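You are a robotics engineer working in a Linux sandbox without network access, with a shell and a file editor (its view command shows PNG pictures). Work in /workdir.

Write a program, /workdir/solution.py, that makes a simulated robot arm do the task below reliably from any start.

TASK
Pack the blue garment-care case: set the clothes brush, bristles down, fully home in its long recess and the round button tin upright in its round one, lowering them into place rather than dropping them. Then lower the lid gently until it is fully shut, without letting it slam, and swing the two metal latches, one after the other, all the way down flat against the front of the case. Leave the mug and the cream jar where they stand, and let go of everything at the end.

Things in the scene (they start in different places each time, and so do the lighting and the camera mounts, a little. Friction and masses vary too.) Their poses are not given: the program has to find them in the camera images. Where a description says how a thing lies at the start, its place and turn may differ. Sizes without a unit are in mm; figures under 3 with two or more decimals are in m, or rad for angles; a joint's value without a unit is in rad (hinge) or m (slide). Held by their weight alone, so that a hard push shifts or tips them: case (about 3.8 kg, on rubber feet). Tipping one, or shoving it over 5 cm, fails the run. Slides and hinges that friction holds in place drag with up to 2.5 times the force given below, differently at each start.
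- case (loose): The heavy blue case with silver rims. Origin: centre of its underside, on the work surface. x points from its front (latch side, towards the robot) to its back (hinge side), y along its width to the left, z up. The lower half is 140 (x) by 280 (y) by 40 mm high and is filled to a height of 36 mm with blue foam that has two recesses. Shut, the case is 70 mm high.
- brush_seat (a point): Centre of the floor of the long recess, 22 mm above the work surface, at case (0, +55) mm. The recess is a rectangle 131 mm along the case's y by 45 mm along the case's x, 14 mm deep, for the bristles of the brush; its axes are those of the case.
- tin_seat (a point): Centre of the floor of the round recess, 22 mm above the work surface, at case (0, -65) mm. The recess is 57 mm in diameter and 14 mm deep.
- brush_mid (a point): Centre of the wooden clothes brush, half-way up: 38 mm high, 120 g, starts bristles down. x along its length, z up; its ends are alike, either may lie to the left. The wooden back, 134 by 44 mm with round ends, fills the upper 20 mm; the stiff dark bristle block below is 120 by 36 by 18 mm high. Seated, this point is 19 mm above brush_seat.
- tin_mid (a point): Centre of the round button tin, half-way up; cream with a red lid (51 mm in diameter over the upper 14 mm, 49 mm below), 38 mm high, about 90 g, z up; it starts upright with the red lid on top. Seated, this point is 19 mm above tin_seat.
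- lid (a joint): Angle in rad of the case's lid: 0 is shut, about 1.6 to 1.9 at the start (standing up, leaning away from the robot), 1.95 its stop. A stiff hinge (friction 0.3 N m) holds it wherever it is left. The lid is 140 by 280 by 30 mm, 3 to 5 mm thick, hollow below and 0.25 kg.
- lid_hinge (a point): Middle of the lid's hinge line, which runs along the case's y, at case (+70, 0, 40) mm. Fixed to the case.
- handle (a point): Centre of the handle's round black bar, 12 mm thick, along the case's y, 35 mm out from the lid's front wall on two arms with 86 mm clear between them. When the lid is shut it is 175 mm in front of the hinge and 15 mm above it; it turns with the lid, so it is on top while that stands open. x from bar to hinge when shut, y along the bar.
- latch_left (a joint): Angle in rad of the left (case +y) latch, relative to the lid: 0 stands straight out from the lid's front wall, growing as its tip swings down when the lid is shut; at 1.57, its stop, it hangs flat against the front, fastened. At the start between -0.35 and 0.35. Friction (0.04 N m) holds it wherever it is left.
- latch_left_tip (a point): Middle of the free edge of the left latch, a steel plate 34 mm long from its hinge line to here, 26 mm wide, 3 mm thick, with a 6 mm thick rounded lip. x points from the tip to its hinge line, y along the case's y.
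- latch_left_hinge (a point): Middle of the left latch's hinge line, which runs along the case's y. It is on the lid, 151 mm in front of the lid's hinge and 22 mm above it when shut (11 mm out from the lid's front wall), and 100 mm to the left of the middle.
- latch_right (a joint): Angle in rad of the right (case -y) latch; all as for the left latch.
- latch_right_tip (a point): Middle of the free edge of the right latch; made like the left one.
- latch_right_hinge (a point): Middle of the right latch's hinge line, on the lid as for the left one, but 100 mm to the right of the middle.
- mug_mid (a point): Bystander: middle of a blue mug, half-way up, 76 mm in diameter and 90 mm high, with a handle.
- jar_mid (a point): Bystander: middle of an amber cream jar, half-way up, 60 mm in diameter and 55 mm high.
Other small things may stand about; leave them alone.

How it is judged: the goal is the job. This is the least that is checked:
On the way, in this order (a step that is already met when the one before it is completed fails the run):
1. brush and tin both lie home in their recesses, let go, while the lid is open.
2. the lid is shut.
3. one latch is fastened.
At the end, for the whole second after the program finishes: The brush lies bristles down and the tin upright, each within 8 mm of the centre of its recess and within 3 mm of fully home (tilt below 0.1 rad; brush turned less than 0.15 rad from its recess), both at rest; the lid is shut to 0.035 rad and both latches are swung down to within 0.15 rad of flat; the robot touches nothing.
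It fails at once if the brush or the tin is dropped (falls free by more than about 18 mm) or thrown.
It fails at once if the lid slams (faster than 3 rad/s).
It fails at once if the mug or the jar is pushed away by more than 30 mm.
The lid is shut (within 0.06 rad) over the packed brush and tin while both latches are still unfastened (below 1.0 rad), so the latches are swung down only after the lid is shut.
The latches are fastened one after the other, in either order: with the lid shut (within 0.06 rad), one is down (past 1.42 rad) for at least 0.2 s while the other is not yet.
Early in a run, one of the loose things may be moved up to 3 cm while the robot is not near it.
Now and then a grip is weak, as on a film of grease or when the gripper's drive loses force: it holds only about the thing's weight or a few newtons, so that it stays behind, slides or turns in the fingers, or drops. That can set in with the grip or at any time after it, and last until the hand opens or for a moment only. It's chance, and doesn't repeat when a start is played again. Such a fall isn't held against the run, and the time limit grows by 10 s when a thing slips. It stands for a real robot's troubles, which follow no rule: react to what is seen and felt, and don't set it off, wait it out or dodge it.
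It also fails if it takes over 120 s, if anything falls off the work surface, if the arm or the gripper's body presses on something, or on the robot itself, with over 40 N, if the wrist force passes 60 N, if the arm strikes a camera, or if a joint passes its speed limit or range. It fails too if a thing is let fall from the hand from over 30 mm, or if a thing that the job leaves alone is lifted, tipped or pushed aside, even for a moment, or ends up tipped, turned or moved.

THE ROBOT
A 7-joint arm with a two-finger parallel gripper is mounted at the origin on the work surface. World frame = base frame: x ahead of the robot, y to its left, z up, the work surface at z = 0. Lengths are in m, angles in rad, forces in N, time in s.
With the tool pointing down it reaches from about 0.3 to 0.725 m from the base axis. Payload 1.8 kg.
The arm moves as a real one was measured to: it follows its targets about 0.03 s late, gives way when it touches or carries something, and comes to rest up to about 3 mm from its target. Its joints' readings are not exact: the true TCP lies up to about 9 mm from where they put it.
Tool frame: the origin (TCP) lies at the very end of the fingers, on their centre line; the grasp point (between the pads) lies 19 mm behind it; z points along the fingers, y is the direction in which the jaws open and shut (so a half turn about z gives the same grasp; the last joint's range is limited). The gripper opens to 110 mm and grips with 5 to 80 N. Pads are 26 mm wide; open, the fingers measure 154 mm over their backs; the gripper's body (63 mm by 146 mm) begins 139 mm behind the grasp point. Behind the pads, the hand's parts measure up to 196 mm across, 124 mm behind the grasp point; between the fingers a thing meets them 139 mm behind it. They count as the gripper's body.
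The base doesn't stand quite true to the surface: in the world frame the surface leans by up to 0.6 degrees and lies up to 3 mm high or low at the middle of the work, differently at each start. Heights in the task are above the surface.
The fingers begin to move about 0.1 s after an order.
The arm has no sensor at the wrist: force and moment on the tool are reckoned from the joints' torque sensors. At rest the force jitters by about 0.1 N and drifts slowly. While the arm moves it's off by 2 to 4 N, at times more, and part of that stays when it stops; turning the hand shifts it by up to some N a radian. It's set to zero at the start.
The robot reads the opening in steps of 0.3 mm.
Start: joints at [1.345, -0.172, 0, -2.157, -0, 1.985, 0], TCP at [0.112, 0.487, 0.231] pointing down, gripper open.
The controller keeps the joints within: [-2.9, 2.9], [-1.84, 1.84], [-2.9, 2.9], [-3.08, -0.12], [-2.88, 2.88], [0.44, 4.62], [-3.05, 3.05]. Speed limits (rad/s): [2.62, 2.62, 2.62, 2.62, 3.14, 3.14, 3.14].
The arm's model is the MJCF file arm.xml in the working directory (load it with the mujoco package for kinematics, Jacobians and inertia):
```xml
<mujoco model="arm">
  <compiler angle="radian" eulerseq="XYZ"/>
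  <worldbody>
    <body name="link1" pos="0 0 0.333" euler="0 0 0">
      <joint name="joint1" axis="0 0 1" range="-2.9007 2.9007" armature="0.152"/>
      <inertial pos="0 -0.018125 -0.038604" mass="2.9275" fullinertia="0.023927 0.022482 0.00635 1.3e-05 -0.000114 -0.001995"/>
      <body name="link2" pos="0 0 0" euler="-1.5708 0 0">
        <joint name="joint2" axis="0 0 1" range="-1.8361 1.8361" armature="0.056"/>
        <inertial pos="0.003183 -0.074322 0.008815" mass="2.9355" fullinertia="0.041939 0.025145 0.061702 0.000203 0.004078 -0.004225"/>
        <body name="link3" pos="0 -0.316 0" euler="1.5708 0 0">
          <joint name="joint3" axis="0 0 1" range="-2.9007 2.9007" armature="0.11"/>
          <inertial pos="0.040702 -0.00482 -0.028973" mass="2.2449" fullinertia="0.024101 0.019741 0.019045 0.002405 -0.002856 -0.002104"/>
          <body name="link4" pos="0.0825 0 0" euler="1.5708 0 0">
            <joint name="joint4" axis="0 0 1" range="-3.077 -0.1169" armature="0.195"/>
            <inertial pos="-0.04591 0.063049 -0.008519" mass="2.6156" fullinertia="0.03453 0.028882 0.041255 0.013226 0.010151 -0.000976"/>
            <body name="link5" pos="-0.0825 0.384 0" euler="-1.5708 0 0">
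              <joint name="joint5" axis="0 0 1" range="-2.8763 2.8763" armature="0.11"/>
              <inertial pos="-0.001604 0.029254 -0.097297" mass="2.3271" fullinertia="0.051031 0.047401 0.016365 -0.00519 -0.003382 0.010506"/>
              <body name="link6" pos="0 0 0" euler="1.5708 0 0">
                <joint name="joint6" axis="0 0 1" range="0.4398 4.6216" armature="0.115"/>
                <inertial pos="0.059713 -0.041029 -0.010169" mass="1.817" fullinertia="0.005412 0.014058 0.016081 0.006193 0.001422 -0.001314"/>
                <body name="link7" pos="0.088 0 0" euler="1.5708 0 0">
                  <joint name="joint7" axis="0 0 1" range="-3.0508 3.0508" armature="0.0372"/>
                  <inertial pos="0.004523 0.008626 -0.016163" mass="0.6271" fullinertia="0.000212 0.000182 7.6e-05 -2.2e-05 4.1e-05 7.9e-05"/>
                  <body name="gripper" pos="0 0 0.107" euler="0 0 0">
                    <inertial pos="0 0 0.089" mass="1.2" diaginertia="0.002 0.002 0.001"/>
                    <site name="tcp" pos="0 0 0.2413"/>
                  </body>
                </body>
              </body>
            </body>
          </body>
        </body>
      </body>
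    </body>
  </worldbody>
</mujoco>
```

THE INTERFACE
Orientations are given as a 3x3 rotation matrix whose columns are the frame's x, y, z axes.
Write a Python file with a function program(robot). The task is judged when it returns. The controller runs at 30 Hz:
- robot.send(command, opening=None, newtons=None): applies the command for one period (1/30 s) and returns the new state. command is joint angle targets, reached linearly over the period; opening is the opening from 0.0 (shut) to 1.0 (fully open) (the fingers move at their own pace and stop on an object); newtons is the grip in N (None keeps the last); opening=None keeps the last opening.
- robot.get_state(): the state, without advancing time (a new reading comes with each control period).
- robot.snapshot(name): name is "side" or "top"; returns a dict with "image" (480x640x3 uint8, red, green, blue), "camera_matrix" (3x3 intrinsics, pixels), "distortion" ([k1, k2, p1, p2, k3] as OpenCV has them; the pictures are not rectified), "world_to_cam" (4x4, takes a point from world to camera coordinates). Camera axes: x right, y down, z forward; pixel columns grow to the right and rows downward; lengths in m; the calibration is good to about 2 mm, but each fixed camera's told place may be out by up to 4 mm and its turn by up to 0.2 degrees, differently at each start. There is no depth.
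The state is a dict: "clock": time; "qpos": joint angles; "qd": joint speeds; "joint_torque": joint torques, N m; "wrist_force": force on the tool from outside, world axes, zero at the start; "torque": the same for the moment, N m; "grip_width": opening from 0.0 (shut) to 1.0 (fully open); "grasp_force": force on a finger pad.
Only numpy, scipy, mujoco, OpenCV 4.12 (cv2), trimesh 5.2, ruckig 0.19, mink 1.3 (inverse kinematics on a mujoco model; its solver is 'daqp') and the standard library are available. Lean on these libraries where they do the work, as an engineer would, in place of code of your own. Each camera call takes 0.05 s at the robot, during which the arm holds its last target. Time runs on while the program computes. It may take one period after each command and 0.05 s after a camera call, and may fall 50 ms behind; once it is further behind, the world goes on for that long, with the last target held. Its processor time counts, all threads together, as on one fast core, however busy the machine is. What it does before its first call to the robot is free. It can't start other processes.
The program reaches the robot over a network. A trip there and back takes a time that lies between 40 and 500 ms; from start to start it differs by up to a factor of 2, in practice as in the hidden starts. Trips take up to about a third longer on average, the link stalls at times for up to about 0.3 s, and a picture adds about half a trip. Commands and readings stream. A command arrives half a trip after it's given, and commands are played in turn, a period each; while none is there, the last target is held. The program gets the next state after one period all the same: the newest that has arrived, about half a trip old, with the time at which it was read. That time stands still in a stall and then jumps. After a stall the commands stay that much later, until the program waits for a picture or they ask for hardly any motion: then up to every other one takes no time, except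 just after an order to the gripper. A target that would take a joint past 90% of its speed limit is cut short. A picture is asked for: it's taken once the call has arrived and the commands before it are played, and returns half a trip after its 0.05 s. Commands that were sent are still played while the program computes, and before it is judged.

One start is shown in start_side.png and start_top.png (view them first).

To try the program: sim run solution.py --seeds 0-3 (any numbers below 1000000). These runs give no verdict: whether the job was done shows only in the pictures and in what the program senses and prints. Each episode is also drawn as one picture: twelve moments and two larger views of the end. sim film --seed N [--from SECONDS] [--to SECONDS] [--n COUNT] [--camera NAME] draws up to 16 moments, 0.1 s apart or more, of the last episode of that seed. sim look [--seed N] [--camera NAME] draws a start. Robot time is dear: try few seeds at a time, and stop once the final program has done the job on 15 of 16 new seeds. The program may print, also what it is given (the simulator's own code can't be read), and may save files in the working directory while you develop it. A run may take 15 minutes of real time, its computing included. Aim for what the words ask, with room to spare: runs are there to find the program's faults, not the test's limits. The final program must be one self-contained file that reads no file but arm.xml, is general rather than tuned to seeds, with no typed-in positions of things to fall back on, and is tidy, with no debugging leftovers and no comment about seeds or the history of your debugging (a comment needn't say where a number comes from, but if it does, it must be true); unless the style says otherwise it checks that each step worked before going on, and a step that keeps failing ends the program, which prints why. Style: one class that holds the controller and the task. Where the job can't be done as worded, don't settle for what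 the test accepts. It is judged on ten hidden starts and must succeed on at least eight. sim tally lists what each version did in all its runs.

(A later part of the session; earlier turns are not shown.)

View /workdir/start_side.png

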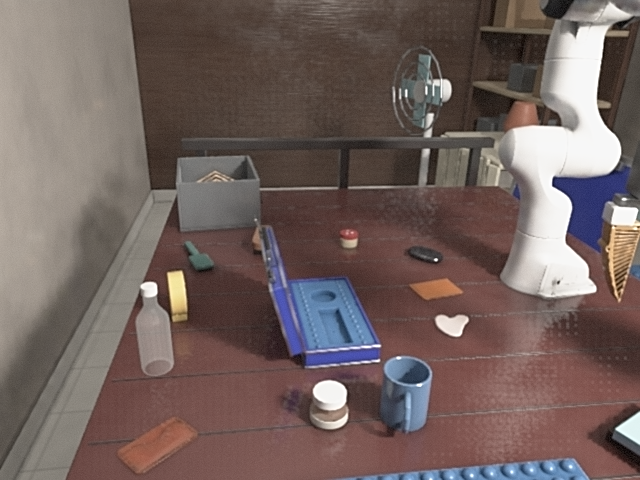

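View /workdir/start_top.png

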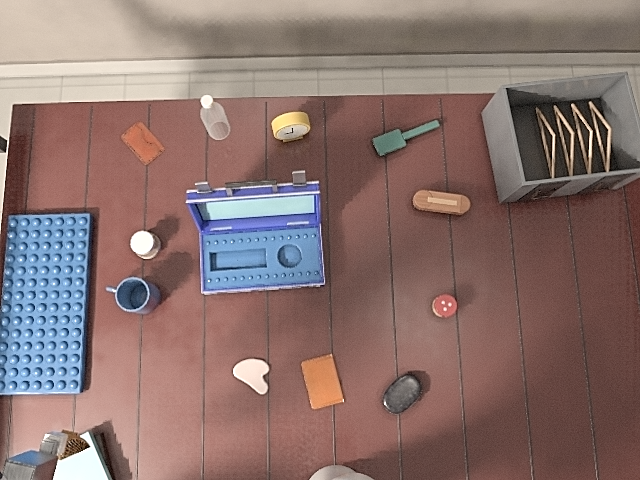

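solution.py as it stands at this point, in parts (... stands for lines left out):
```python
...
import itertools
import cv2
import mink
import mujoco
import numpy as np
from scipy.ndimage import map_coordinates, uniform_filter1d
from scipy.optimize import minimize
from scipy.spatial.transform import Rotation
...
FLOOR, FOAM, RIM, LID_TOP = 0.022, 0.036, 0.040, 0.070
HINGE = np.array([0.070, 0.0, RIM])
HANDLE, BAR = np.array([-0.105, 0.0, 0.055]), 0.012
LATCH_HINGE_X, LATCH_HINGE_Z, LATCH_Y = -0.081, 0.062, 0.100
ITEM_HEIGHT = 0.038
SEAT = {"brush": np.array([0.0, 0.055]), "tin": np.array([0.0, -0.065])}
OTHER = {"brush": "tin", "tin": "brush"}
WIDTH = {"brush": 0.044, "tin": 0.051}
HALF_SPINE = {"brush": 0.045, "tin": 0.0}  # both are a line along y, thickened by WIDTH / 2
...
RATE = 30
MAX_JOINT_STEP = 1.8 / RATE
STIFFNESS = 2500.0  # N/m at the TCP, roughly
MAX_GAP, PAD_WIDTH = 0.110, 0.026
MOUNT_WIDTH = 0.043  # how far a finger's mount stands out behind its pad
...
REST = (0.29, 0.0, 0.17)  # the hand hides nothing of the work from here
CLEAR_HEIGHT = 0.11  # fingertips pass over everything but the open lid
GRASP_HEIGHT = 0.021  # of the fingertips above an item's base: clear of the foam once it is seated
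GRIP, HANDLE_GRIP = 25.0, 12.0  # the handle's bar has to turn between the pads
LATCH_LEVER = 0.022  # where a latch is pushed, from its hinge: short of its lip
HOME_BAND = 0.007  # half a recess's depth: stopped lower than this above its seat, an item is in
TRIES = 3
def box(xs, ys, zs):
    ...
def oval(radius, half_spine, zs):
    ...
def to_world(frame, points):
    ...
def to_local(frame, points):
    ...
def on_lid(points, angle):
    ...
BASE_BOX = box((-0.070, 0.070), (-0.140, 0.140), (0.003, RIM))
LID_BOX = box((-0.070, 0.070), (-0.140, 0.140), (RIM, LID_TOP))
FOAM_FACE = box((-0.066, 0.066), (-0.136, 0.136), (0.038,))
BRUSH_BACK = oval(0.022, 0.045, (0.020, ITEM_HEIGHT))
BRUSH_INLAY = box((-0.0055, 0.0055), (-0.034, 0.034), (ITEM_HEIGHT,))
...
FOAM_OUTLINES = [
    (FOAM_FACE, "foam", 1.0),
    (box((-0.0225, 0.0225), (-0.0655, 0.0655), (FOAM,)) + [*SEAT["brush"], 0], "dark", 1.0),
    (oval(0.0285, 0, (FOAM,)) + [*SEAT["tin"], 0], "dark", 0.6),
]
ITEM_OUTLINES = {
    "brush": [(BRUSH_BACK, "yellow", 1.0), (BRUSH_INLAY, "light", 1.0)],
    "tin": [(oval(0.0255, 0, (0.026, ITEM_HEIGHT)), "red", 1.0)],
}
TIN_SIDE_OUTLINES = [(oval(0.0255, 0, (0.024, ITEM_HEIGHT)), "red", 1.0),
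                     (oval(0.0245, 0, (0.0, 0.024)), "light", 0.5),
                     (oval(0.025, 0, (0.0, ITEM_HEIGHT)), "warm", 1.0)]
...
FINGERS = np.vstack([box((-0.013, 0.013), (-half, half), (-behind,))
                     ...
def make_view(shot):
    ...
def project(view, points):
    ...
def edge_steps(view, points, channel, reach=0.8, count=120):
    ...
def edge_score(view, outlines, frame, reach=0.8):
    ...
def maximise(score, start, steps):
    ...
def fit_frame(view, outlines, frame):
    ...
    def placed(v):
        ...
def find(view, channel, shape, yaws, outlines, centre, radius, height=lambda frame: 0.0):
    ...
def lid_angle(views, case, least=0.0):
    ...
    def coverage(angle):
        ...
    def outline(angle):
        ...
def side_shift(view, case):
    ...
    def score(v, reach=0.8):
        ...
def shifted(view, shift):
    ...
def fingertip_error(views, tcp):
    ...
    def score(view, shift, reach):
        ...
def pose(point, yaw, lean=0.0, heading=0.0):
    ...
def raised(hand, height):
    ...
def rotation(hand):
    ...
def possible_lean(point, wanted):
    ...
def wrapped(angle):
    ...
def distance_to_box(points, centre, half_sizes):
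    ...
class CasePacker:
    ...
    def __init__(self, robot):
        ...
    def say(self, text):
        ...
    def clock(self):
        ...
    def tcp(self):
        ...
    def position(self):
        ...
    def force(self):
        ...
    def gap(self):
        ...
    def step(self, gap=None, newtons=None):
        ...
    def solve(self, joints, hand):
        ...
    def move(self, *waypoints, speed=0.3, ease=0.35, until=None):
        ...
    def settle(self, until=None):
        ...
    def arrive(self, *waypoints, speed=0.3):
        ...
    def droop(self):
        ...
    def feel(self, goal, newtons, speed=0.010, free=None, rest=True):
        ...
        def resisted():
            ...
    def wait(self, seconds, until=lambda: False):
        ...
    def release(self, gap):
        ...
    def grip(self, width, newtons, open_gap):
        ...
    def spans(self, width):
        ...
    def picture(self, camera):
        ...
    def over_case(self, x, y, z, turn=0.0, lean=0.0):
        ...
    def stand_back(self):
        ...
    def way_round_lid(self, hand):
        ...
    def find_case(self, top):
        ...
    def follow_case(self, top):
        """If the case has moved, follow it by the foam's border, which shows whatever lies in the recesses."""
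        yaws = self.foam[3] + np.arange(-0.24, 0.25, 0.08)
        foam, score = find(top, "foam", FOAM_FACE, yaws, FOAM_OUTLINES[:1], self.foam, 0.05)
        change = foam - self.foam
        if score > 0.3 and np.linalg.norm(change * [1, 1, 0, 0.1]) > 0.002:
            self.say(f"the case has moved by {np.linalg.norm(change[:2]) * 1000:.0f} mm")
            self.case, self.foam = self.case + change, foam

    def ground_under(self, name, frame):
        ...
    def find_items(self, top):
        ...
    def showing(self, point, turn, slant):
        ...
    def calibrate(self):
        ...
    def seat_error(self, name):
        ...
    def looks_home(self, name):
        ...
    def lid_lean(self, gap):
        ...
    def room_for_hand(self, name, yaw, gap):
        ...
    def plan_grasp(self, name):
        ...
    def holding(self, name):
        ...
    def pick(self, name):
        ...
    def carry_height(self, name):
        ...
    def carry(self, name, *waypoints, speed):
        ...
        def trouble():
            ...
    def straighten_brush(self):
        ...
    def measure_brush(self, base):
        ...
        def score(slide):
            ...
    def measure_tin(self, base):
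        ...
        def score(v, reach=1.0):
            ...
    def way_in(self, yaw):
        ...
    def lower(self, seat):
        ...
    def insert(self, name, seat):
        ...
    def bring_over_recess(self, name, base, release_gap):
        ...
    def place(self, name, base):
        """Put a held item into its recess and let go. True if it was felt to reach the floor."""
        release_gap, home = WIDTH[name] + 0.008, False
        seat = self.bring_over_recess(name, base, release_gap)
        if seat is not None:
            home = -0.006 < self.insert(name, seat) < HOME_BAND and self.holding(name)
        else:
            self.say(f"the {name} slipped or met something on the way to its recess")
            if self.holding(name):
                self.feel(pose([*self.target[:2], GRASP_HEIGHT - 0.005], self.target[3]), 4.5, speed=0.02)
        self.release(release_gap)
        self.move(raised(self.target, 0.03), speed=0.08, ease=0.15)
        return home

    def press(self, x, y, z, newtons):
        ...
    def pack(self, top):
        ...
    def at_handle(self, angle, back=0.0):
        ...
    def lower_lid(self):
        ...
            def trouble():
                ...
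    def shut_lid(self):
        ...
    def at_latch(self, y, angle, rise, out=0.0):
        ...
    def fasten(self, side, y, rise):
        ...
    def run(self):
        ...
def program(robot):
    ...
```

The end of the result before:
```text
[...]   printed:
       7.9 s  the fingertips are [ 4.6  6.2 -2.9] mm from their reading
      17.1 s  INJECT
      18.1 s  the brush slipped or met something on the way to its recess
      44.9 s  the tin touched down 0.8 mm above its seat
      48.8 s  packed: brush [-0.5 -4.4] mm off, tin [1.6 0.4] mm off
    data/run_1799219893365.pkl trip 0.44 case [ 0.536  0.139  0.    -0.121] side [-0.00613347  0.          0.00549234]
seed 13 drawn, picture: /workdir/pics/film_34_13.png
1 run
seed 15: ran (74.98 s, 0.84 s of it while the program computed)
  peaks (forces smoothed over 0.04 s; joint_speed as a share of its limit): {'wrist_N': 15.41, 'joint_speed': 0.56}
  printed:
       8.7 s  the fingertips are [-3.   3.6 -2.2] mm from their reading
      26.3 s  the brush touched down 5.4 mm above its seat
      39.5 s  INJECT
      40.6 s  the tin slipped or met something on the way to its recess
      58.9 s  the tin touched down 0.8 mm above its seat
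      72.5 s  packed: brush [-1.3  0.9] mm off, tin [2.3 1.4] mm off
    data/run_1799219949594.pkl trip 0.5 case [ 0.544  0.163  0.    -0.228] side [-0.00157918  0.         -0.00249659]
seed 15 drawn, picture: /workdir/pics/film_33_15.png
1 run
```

```bash
cd /workdir; sim run solution.py --seeds 100-107
```

```text
seed 100: ran (102.26 s, 0.8 s of it while the program computed)
  peaks (forces smoothed over 0.04 s; joint_speed as a share of its limit): {'wrist_N': 18.24, 'joint_speed': 0.56}
  printed:
       8.5 s  the fingertips are [-4.9 -4.8 -3.4] mm from their reading
      25.6 s  the brush touched down 0.1 mm above its seat
      46.7 s  the tin touched down -8.2 mm above its seat
      60.6 s  packed: brush [-1.6  1.3] mm off, tin [1.4 2.2] mm off
      77.2 s  the lid is seen at 0.05 rad
      83.9 s  the lid's top is felt -0.4 mm above its shut height
      90.5 s  the left latch stopped the fingers -4.8 mm short of flat
      97.6 s  the right latch stopped the fingers -4.3 mm short of flat
     100.6 s  done
seed 101: ran (81.72 s, 0.72 s of it while the program computed)
  peaks (forces smoothed over 0.04 s; joint_speed as a share of its limit): {'wrist_N': 14.56, 'joint_speed': 0.58}
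  printed:
       7.6 s  the fingertips are [-1.7  3.4 -1.6] mm from their reading
      23.5 s  the brush touched down -1.6 mm above its seat
      40.7 s  the tin touched down 1.7 mm above its seat
      44.3 s  packed: brush [-2.8  1.6] mm off, tin [0.4 0.4] mm off
      59.1 s  the lid is seen at 0.04 rad
      65.0 s  the lid's top is felt -0.2 mm above its shut height
      71.2 s  the left latch stopped the fingers -4.1 mm short of flat
      77.8 s  the right latch stopped the fingers -2.7 mm short of flat
      80.2 s  done
seed 102: ran (81.21 s, 0.62 s of it while the program computed)
  peaks (forces smoothed over 0.04 s; joint_speed as a share of its limit): {'wrist_N': 14.21, 'joint_speed': 0.54}
  printed:
       7.7 s  the fingertips are [ 0.7  6.3 -0.7] mm from their reading
      23.4 s  the brush touched down 1.7 mm above its seat
      40.6 s  the tin touched down 2.3 mm above its seat
      44.3 s  packed: brush [-1.   1.3] mm off, tin [0.9 0.2] mm off
      59.2 s  the lid is seen at 0.08 rad
      64.8 s  the lid's top is felt 2.1 mm above its shut height
      70.7 s  the left latch stopped the fingers -3.1 mm short of flat
      77.0 s  the right latch stopped the fingers -2.2 mm short of flat
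      79.7 s  done
seed 103: ran (92.03 s, 0.78 s of it while the program computed)
  peaks (forces smoothed over 0.04 s; joint_speed as a share of its limit): {'wrist_N': 17.78, 'joint_speed': 0.57}
  printed:
       9.0 s  the fingertips are [-2.1  9.1 -1.9] mm from their reading
      26.9 s  the brush touched down 0.3 mm above its seat
      47.3 s  the tin touched down -1.5 mm above its seat
      51.2 s  packed: brush [-0.8  1.6] mm off, tin [1.8 1.3] mm off
      68.3 s  the lid is seen at 0.02 rad
      74.6 s  the lid's top is felt -1.1 mm above its shut height
      80.9 s  the left latch stopped the fingers -3.4 mm short of flat
      87.9 s  the right latch stopped the fingers -2.7 mm short of flat
      90.4 s  done
seed 104: ran (86.28 s, 0.75 s of it while the program computed)
  peaks (forces smoothed over 0.04 s; joint_speed as a share of its limit): {'wrist_N': 18.44, 'joint_speed': 0.57}
  printed:
       8.2 s  the fingertips are [-7.1  2.3 -4.4] mm from their reading
      24.0 s  the brush touched down 2.1 mm above its seat
      42.6 s  the tin touched down 0.4 mm above its seat
      46.7 s  packed: brush [-0.5  1.3] mm off, tin [1.4 2.2] mm off
      62.7 s  the lid is seen at 0.05 rad
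      69.1 s  the lid's top is felt -0.3 mm above its shut height
      75.2 s  the left latch stopped the fingers -2.8 mm short of flat
      81.9 s  the right latch stopped the fingers -2.2 mm short of flat
      84.7 s  done
seed 105: ran (84.67 s, 0.81 s of it while the program computed)
  peaks (forces smoothed over 0.04 s; joint_speed as a share of its limit): {'wrist_N': 15.51, 'joint_speed': 0.58}
  printed:
       7.9 s  the fingertips are [ 1.5  8.  -5.5] mm from their reading
      24.8 s  the brush touched down -1.3 mm above its seat
      28.1 s  the case has moved by 2 mm
      34.4 s  the case has moved by 2 mm
      42.6 s  the tin touched down -0.4 mm above its seat
      46.3 s  the case has moved by 2 mm
      46.3 s  packed: brush [ 0.3 -1.4] mm off, tin [-1.3 -1.4] mm off
      61.7 s  the lid is seen at 0.07 rad
      67.8 s  the lid's top is felt 1.6 mm above its shut height
      74.0 s  the left latch stopped the fingers -4.9 mm short of flat
      80.6 s  the right latch stopped the fingers -1.9 mm short of flat
      83.2 s  done
seed 106: ran (83.37 s, 0.75 s of it while the program computed)
  peaks (forces smoothed over 0.04 s; joint_speed as a share of its limit): {'wrist_N': 15.09, 'joint_speed': 0.53}
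  printed:
       7.9 s  the fingertips are [-2.1  0.9 -2.1] mm from their reading
      23.1 s  the brush touched down 3.0 mm above its seat
      41.9 s  the tin touched down -0.1 mm above its seat
      45.7 s  packed: brush [-1.1  0.2] mm off, tin [1.9 0.1] mm off
      61.1 s  the lid is seen at 0.05 rad
      66.8 s  the lid's top is felt 2.3 mm above its shut height
      72.7 s  the left latch stopped the fingers -3.0 mm short of flat
      79.3 s  the right latch stopped the fingers -2.3 mm short of flat
      81.9 s  done
seed 107: ran (90.21 s, 0.71 s of it while the program computed)
  peaks (forces smoothed over 0.04 s; joint_speed as a share of its limit): {'wrist_N': 18.62, 'joint_speed': 0.58}
  printed:
       8.9 s  the fingertips are [-4.2 -1.1 -2.9] mm from their reading
      26.2 s  the brush touched down -1.7 mm above its seat
      46.6 s  the tin touched down -1.6 mm above its seat
      50.5 s  packed: brush [-1.2  1.3] mm off, tin [2.4 0.1] mm off
      66.4 s  the lid is seen at 0.04 rad
      72.6 s  the lid's top is felt 0.5 mm above its shut height
      79.0 s  the left latch stopped the fingers -3.5 mm short of flat
      86.0 s  the right latch stopped the fingers -3.8 mm short of flat
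      88.6 s  done
seed 100 drawn, picture: /workdir/pics/film_42_100.png
seed 101 drawn, picture: /workdir/pics/film_42_101.png
seed 102 drawn, picture: /workdir/pics/film_42_102.png
seed 103 drawn, picture: /workdir/pics/film_42_103.png
seed 104 drawn, picture: /workdir/pics/film_42_104.png
seed 105 drawn, picture: /workdir/pics/film_42_105.png
seed 106 drawn, picture: /workdir/pics/film_42_106.png
seed 107 drawn, picture: /workdir/pics/film_42_107.png
8 run
```

```bash
cd /workdir; cat > ends.py <<'E'
import sys,cv2,numpy as np
o=[]
for f in sys.argv[1:]:
    im=cv2.imread(f); b=im[-450:]
    a=np.hstack([b[130:320,120:400],b[200:390,770:1050]]); a=cv2.resize(a,None,fx=1.75,fy=1.75,interpolation=cv2.INTER_CUBIC); cv2.putText(a,f[-7:-4],(5,25),0,.8,(0,255,255),2); o.append(a)
cv2.imwrite('m.png',np.vstack([np.hstack(o[i:i+2]) for i in range(0,len(o),2)]))
E
python ends.py pics/film_42_10?.png; sim film --seed 100 --from 42 --to 50 --n 6
```

View /workdir/m.png

View /workdir/pics/part_5_100.png

```text
picture: /workdir/pics/part_5_100.png
```

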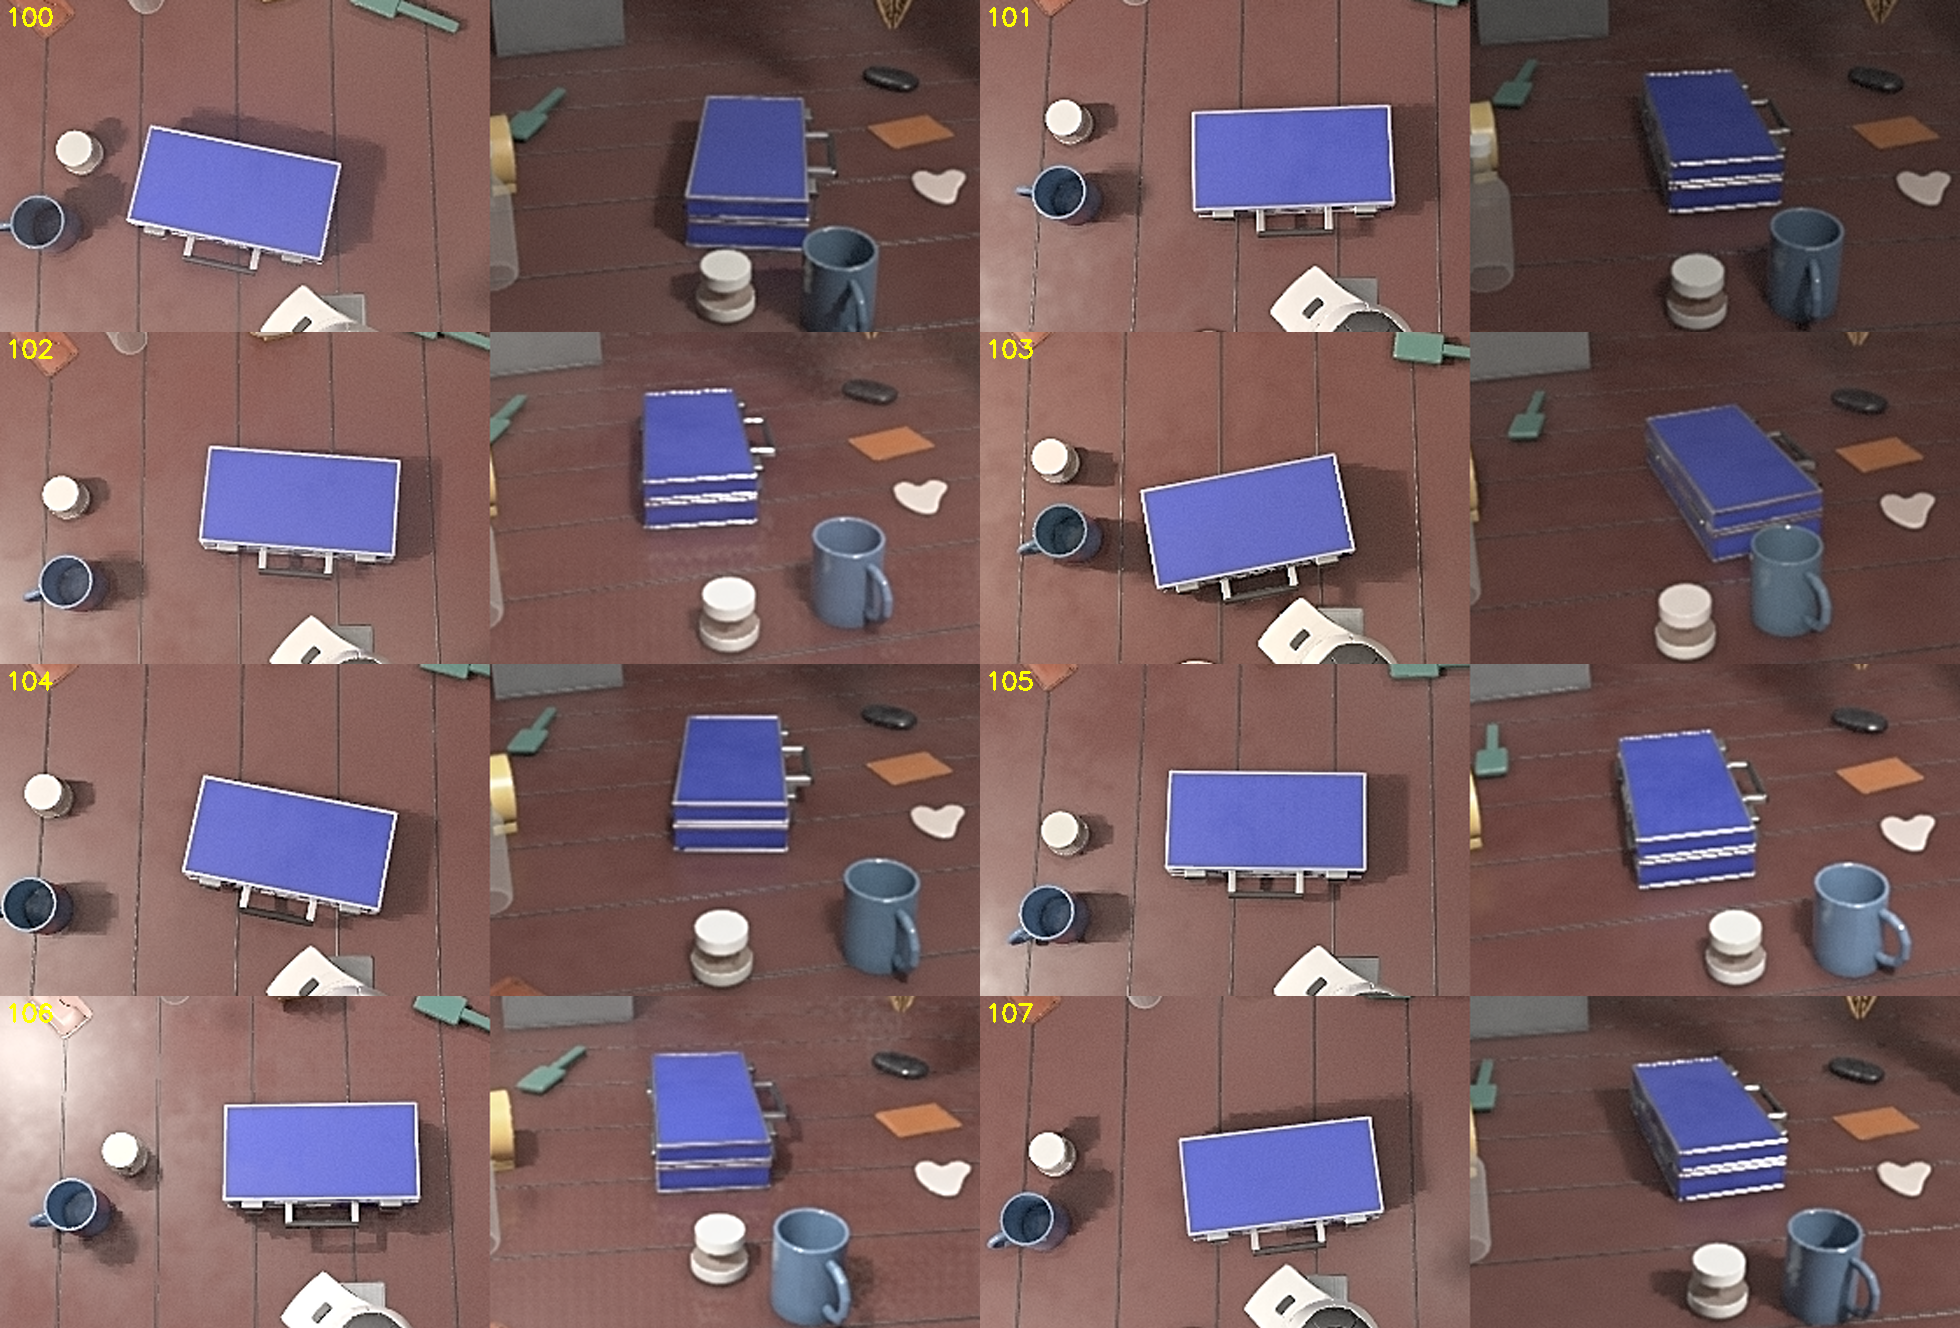

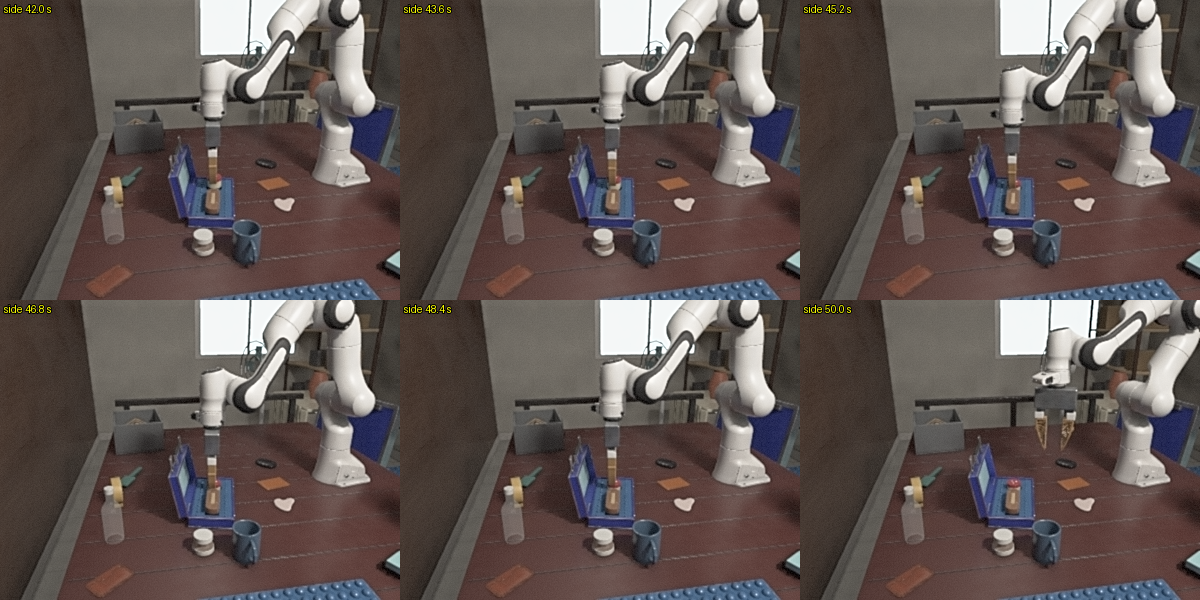

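```bash
cd /workdir; python - <<'E'
s=open('solution.py').read()
def rep(a,b):
    global s
    assert s.count(a)==1,a
    s=s.replace(a,b)
rep('[1, 1, 0, 0.1]) > 0.002','[1, 1, 0, 0.1]) > 0.004')
rep('''        self.release(release_gap)
''','''        self.move(raised(self.target, 0.0015), speed=0.02, ease=0.07)  # take the load off the fingers
        self.release(release_gap)
''')
open('solution.py','w').write(s)
E
sed -n '1,100p' solution.py; sed -n '/def pack(/,$p' solution.py; awk 'length>120' solution.py; sim run solution.py --seeds 200-207 | grep -v -e "fingertips" -e printed -e drawn
```

```text
"""Packs the garment-care case, shuts its lid and fastens its latches.

Things are found by fitting their known outlines to the camera pictures. The arm's readings are tied
to the pictures by showing both cameras the fingertips, and each held item is measured once more just
before it goes in. Every contact is approached slowly and judged by force and by where the arm stops.
"""
import itertools

import cv2
import mink
import mujoco
import numpy as np
from scipy.ndimage import map_coordinates, uniform_filter1d
from scipy.optimize import minimize
from scipy.spatial.transform import Rotation

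cv2.setNumThreads(1)

# Case and contents, in the case's frame (m).
FLOOR, FOAM, RIM, LID_TOP = 0.022, 0.036, 0.040, 0.070
HINGE = np.array([0.070, 0.0, RIM])
HANDLE, BAR = np.array([-0.105, 0.0, 0.055]), 0.012
LATCH_HINGE_X, LATCH_HINGE_Z, LATCH_Y = -0.081, 0.062, 0.100
ITEM_HEIGHT = 0.038
SEAT = {"brush": np.array([0.0, 0.055]), "tin": np.array([0.0, -0.065])}
OTHER = {"brush": "tin", "tin": "brush"}
WIDTH = {"brush": 0.044, "tin": 0.051}
HALF_SPINE = {"brush": 0.045, "tin": 0.0}  # both are a line along y, thickened by WIDTH / 2

# Arm and hand.
RATE = 30
MAX_JOINT_STEP = 1.8 / RATE
STIFFNESS = 2500.0  # N/m at the TCP, roughly
MAX_GAP, PAD_WIDTH = 0.110, 0.026
MOUNT_WIDTH = 0.043  # how far a finger's mount stands out behind its pad

# Choices.
REST = (0.29, 0.0, 0.17)  # the hand hides nothing of the work from here
CLEAR_HEIGHT = 0.11  # fingertips pass over everything but the open lid
GRASP_HEIGHT = 0.021  # of the fingertips above an item's base: clear of the foam once it is seated
GRIP, HANDLE_GRIP = 25.0, 12.0  # the handle's bar has to turn between the pads
LATCH_LEVER = 0.022  # where a latch is pushed, from its hinge: short of its lip
HOME_BAND = 0.007  # half a recess's depth: stopped lower than this above its seat, an item is in
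TRIES = 3


# ---------------------------------------------------------------- geometry

def box(xs, ys, zs):
    return np.array(list(itertools.product(xs, ys, zs)), float)


def oval(radius, half_spine, zs):
    """Points of an upright prism with round ends that lies along y."""
    a = (np.arange(24) + 0.5) * np.pi / 12
    x, y = radius * np.cos(a), radius * np.sin(a) + half_spine * np.sign(np.sin(a))
    return np.vstack([np.column_stack([x, y, np.full(24, z)]) for z in zs])


def to_world(frame, points):
    """Points of an upright frame (x, y, z, yaw) in the frame's parent."""
    c, s = np.cos(frame[3]), np.sin(frame[3])
    return np.asarray(points) @ np.array([[c, s, 0], [-s, c, 0], [0, 0, 1]]) + frame[:3]


def to_local(frame, points):
    return to_world([0, 0, 0, -frame[3]], np.asarray(points) - frame[:3])


def on_lid(points, angle):
    """Where points of the shut lid are, in the case's frame, with the lid opened by angle."""
    c, s = np.cos(angle), np.sin(angle)
    return (points - HINGE) @ np.array([[c, 0, -s], [0, 1, 0], [s, 0, c]]) + HINGE


BASE_BOX = box((-0.070, 0.070), (-0.140, 0.140), (0.003, RIM))
LID_BOX = box((-0.070, 0.070), (-0.140, 0.140), (RIM, LID_TOP))
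FOAM_FACE = box((-0.066, 0.066), (-0.136, 0.136), (0.038,))
BRUSH_BACK = oval(0.022, 0.045, (0.020, ITEM_HEIGHT))
BRUSH_INLAY = box((-0.0055, 0.0055), (-0.034, 0.034), (ITEM_HEIGHT,))

# An outline is (points of a convex shape, channel that is higher inside it, weight).
FOAM_OUTLINES = [
    (FOAM_FACE, "foam", 1.0),
    (box((-0.0225, 0.0225), (-0.0655, 0.0655), (FOAM,)) + [*SEAT["brush"], 0], "dark", 1.0),
    (oval(0.0285, 0, (FOAM,)) + [*SEAT["tin"], 0], "dark", 0.6),
]
ITEM_OUTLINES = {
    "brush": [(BRUSH_BACK, "yellow", 1.0), (BRUSH_INLAY, "light", 1.0)],
    "tin": [(oval(0.0255, 0, (0.026, ITEM_HEIGHT)), "red", 1.0)],
}
TIN_SIDE_OUTLINES = [(oval(0.0255, 0, (0.024, ITEM_HEIGHT)), "red", 1.0),
                     (oval(0.0245, 0, (0.0, 0.024)), "light", 0.5),
                     (oval(0.025, 0, (0.0, ITEM_HEIGHT)), "warm", 1.0)]
# The shut fingers in the tool frame, from their half thickness at some distances behind the tip.
FINGERS = np.vstack([box((-0.013, 0.013), (-half, half), (-behind,))
                     for behind, half in ((0.0, 0.002), (0.04, 0.020), (0.08, 0.033), (0.115, 0.037))])


# ------------------------------------------------------------------ vision
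    def pack(self, top):
        """Seat both items. One counts as packed when it has been both felt and seen to be home."""
        felt_home, tries = dict.fromkeys(SEAT, False), dict.fromkeys(SEAT, 0)
        while True:
            self.find_items(top)
            if any(frame is None for frame in self.items.values()):
                self.wait(1.0)
                self.find_items(self.picture("top"))
            for name in SEAT:
                if self.items[name] is None:
                    raise RuntimeError(f"the {name} is not to be seen upright")
                felt_home[name] = felt_home[name] and self.looks_home(name)
            left = [name for name in SEAT if not felt_home[name]]
            if not left:
                self.say("packed: " + ", ".join(f"{n} {(self.seat_error(n)[0] * 1000).round(1)} mm off" for n in SEAT))
                return
            name = max(left, key=lambda n: (self.items[n][2] > 0, self.plan_grasp(n)))  # a stray in the case first
            tries[name] += 1
            if tries[name] > TRIES + 2:
                raise RuntimeError(f"the {name} could not be seated")
            if self.looks_home(name):
                felt_home[name] = self.press(*SEAT[name], FLOOR + ITEM_HEIGHT, 5.0) < 0.004
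            if not felt_home[name]:
                base = self.pick(name)
                maybe_askew = name == "tin" and self.items[name][2] > 0
                felt_home[name] = base is not None and self.place(name, base) and not maybe_askew
            self.stand_back()
            top = self.picture("top")
            self.follow_case(top)

    # ----------------------------------------------------- lid and latches

    def at_handle(self, angle, back=0.0):
        """The pose that grips the handle's bar at this lid angle, or stands back from it along the fingers."""
        hand = self.over_case(*on_lid(HANDLE, angle), np.pi / 2, 0.25)
        hand[:3] += rotation(hand)[:, 2] * (0.013 - back)
        return hand

    def lower_lid(self):
        """Take the lid down by its handle, as far as the grip holds."""
        over, gap = self.at_handle(self.lid, 0.045), 0.046 if self.lid > 0.8 else 0.030
        self.step(gap)
        self.arrive(pose([*self.target[:2], max(over[2], self.target[2])], over[3]), over)
        if not self.feel(self.at_handle(self.lid), 8.0, speed=0.04) and self.grip(BAR, HANDLE_GRIP, gap):
            free = self.force()

            def trouble():
                return (not self.spans(BAR) or self.state["grasp_force"] < HANDLE_GRIP / 3
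                        or np.linalg.norm(self.force() - free) > 22.0)

            arc = [self.at_handle(angle) for angle in np.linspace(self.lid, 0.06, 24)]
            interrupted = self.move(*arc, speed=0.09, until=trouble)
            self.settle()
            if interrupted:
                self.say("the grip on the handle has failed, or the lid resists")
            else:
                self.feel(raised(self.at_handle(0.0), -0.010), 5.0, speed=0.012)
            self.release(max(BAR + 0.012, self.gap()))
        else:
            self.say("no firm grip on the handle")
        self.move(self.target - pose(0.07 * rotation(self.target)[:, 2], 0.0), speed=0.12, ease=0.15)

    def shut_lid(self):
        """Lower the lid, see that it is down and feel that it is shut. Returns the felt error in height."""
        for _ in range(TRIES + 1):
            if self.lid > 0.15:
                self.lower_lid()
                self.stand_back()
                self.lid = lid_angle([self.picture("top"), self.picture("side")], self.case)
                self.say(f"the lid is seen at {self.lid:.2f} rad")
            if self.lid <= 0.15:
                height = self.press(-0.050, 0.06, LID_TOP, 7.0)
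                self.say(f"the lid's top is felt {height * 1000:.1f} mm above its shut height")
                if -0.006 < height < 0.004:
                    return height
        raise RuntimeError("the lid does not shut")

    def at_latch(self, y, angle, rise, out=0.0):
        """The pose whose leading fingertip corner lies on a latch at this angle, or out in front of it."""
        x = LATCH_HINGE_X - LATCH_LEVER * np.cos(angle) - 0.0015 * np.sin(angle) - out
        z = LATCH_HINGE_Z - LATCH_LEVER * np.sin(angle) + 0.0015 * np.cos(angle) + rise
        lean = possible_lean(to_world(self.case, [x - PAD_WIDTH / 2, y, z]), 0.2)
        hand = self.over_case(x, y, z, 0.0, lean)
        hand[:3] -= rotation(hand)[:, 0] * PAD_WIDTH / 2
        return hand

    def fasten(self, side, y, rise):
        """Sweep a latch down with the fingertips and push it against its stop."""
        self.step(0.006)
        for _ in range(TRIES):
            start, flat = raised(self.at_latch(y, 0.0, rise), 0.028), self.at_latch(y, np.pi / 2, rise)
            self.move(start, speed=0.2, ease=0.25)
            self.settle()
            free = self.force()
            self.move(*[self.at_latch(y, angle, rise) for angle in np.linspace(0.0, 1.3, 8)], speed=0.04, ease=0.15)
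            stopped = self.feel(self.at_latch(y, np.pi / 2, rise, -0.024), 9.5, speed=0.014, free=free, rest=False)
            short = (to_local(self.case, flat[:3]) - to_local(self.case, self.position()))[0]
            away = self.at_latch(y, np.pi / 2, rise, 0.018)
            self.move(away, raised(away, 0.055), speed=0.08, ease=0.15)
            self.say(f"the {side} latch stopped the fingers {short * 1000:.1f} mm short of flat" if stopped else
                     f"the {side} latch was not felt to stop")
            if stopped and -0.010 < short < 0.002:
                return
        raise RuntimeError(f"the {side} latch does not go flat")

    def run(self):
        self.pack(self.calibrate())
        rise = self.shut_lid()
        self.fasten("left", LATCH_Y, rise)
        self.fasten("right", -LATCH_Y, rise)
        self.stand_back()
        self.settle()
        self.say("done")


def program(robot):
    packer = CasePacker(robot)
    try:
        packer.run()
    except RuntimeError as reason:
        packer.say(f"stopped: {reason}")
seed 200: ran (90.13 s, 0.8 s of it while the program computed)
  peaks (forces smoothed over 0.04 s; joint_speed as a share of its limit): {'wrist_N': 18.58, 'joint_speed': 0.59}
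      25.1 s  the brush touched down 0.6 mm above its seat
      45.7 s  the tin touched down -1.3 mm above its seat
      50.1 s  packed: brush [-0.3  0.4] mm off, tin [ 1.8 -0.5] mm off
      66.4 s  the lid is seen at 0.04 rad
      72.7 s  the lid's top is felt 1.4 mm above its shut height
      79.0 s  the left latch stopped the fingers -3.0 mm short of flat
      85.6 s  the right latch stopped the fingers -2.1 mm short of flat
      88.4 s  done
seed 201: ran (84.88 s, 0.73 s of it while the program computed)
  peaks (forces smoothed over 0.04 s; joint_speed as a share of its limit): {'wrist_N': 17.56, 'joint_speed': 0.57}
      23.6 s  the brush touched down 4.6 mm above its seat
      42.8 s  the tin touched down 0.0 mm above its seat
      46.8 s  packed: brush [-1.   1.3] mm off, tin [1.2 1.2] mm off
      61.9 s  the lid is seen at 0.04 rad
      67.9 s  the lid's top is felt 0.3 mm above its shut height
      74.2 s  the left latch stopped the fingers -3.1 mm short of flat
      80.8 s  the right latch stopped the fingers -2.4 mm short of flat
      83.4 s  done
seed 202: ran (82.41 s, 0.69 s of it while the program computed)
  peaks (forces smoothed over 0.04 s; joint_speed as a share of its limit): {'wrist_N': 15.7, 'joint_speed': 0.57}
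      23.8 s  the brush touched down -0.8 mm above its seat
      41.2 s  the tin touched down 0.8 mm above its seat
      45.2 s  packed: brush [-1.9  2. ] mm off, tin [-0.7 -0.2] mm off
      59.8 s  the lid is seen at 0.03 rad
      65.7 s  the lid's top is felt 0.6 mm above its shut height
      71.8 s  the left latch stopped the fingers -4.2 mm short of flat
      78.4 s  the right latch stopped the fingers -3.2 mm short of flat
      80.9 s  done
seed 203: ran (84.53 s, 0.54 s of it while the program computed)
  peaks (forces smoothed over 0.04 s; joint_speed as a share of its limit): {'wrist_N': 19.63, 'joint_speed': 0.56}
      23.7 s  the brush touched down -0.9 mm above its seat
      42.2 s  the tin touched down -2.4 mm above its seat
      46.3 s  packed: brush [-1.2  0.9] mm off, tin [1.2 0.6] mm off
      61.4 s  the lid is seen at 0.05 rad
      67.5 s  the lid's top is felt -1.0 mm above its shut height
      73.7 s  the left latch stopped the fingers -3.8 mm short of flat
      80.3 s  the right latch stopped the fingers -2.9 mm short of flat
      83.0 s  done
seed 204: ran (90.24 s, 0.69 s of it while the program computed)
  peaks (forces smoothed over 0.04 s; joint_speed as a share of its limit): {'wrist_N': 17.82, 'joint_speed': 0.64}
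      25.8 s  the brush touched down 2.9 mm above its seat
      45.8 s  the tin touched down -0.4 mm above its seat
      50.0 s  packed: brush [-1.6  0.8] mm off, tin [1.6 1.1] mm off
      66.3 s  the lid is seen at 0.05 rad
      72.6 s  the lid's top is felt 1.0 mm above its shut height
      78.8 s  the left latch stopped the fingers -3.2 mm short of flat
      85.7 s  the right latch stopped the fingers -3.1 mm short of flat
      88.7 s  done
seed 205: ran (88.44 s, 0.57 s of it while the program computed)
  peaks (forces smoothed over 0.04 s; joint_speed as a share of its limit): {'wrist_N': 17.38, 'joint_speed': 0.61}
      24.3 s  the brush touched down 1.9 mm above its seat
      43.7 s  the tin touched down -1.1 mm above its seat
      48.2 s  packed: brush [-0.5  0.4] mm off, tin [ 0.7 -1.4] mm off
      64.9 s  the lid is seen at 0.06 rad
      71.0 s  the lid's top is felt 1.9 mm above its shut height
      77.2 s  the left latch stopped the fingers -3.2 mm short of flat
      84.0 s  the right latch stopped the fingers -2.7 mm short of flat
      86.9 s  done
seed 206: ran (85.31 s, 0.82 s of it while the program computed)
  peaks (forces smoothed over 0.04 s; joint_speed as a share of its limit): {'wrist_N': 16.17, 'joint_speed': 0.56}
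      24.0 s  the brush touched down 0.4 mm above its seat
      42.7 s  the tin touched down 1.7 mm above its seat
      46.8 s  packed: brush [-1.7  1.8] mm off, tin [1.7 0.4] mm off
      62.2 s  the lid is seen at 0.06 rad
      68.2 s  the lid's top is felt 1.6 mm above its shut height
      74.5 s  the left latch stopped the fingers -3.2 mm short of flat
      81.0 s  the right latch stopped the fingers -2.0 mm short of flat
      83.7 s  done
seed 207: ran (89.18 s, 0.77 s of it while the program computed)
  peaks (forces smoothed over 0.04 s; joint_speed as a share of its limit): {'wrist_N': 18.43, 'joint_speed': 0.54}
      25.9 s  the brush touched down -1.0 mm above its seat
      44.5 s  the tin touched down 3.3 mm above its seat
      48.7 s  packed: brush [-0.3  2.4] mm off, tin [2.8 0.4] mm off
      65.0 s  the lid is seen at 0.05 rad
      71.3 s  the lid's top is felt 1.8 mm above its shut height
      78.0 s  the left latch stopped the fingers -5.3 mm short of flat
      84.8 s  the right latch stopped the fingers -3.4 mm short of flat
      87.6 s  done
8 run
```

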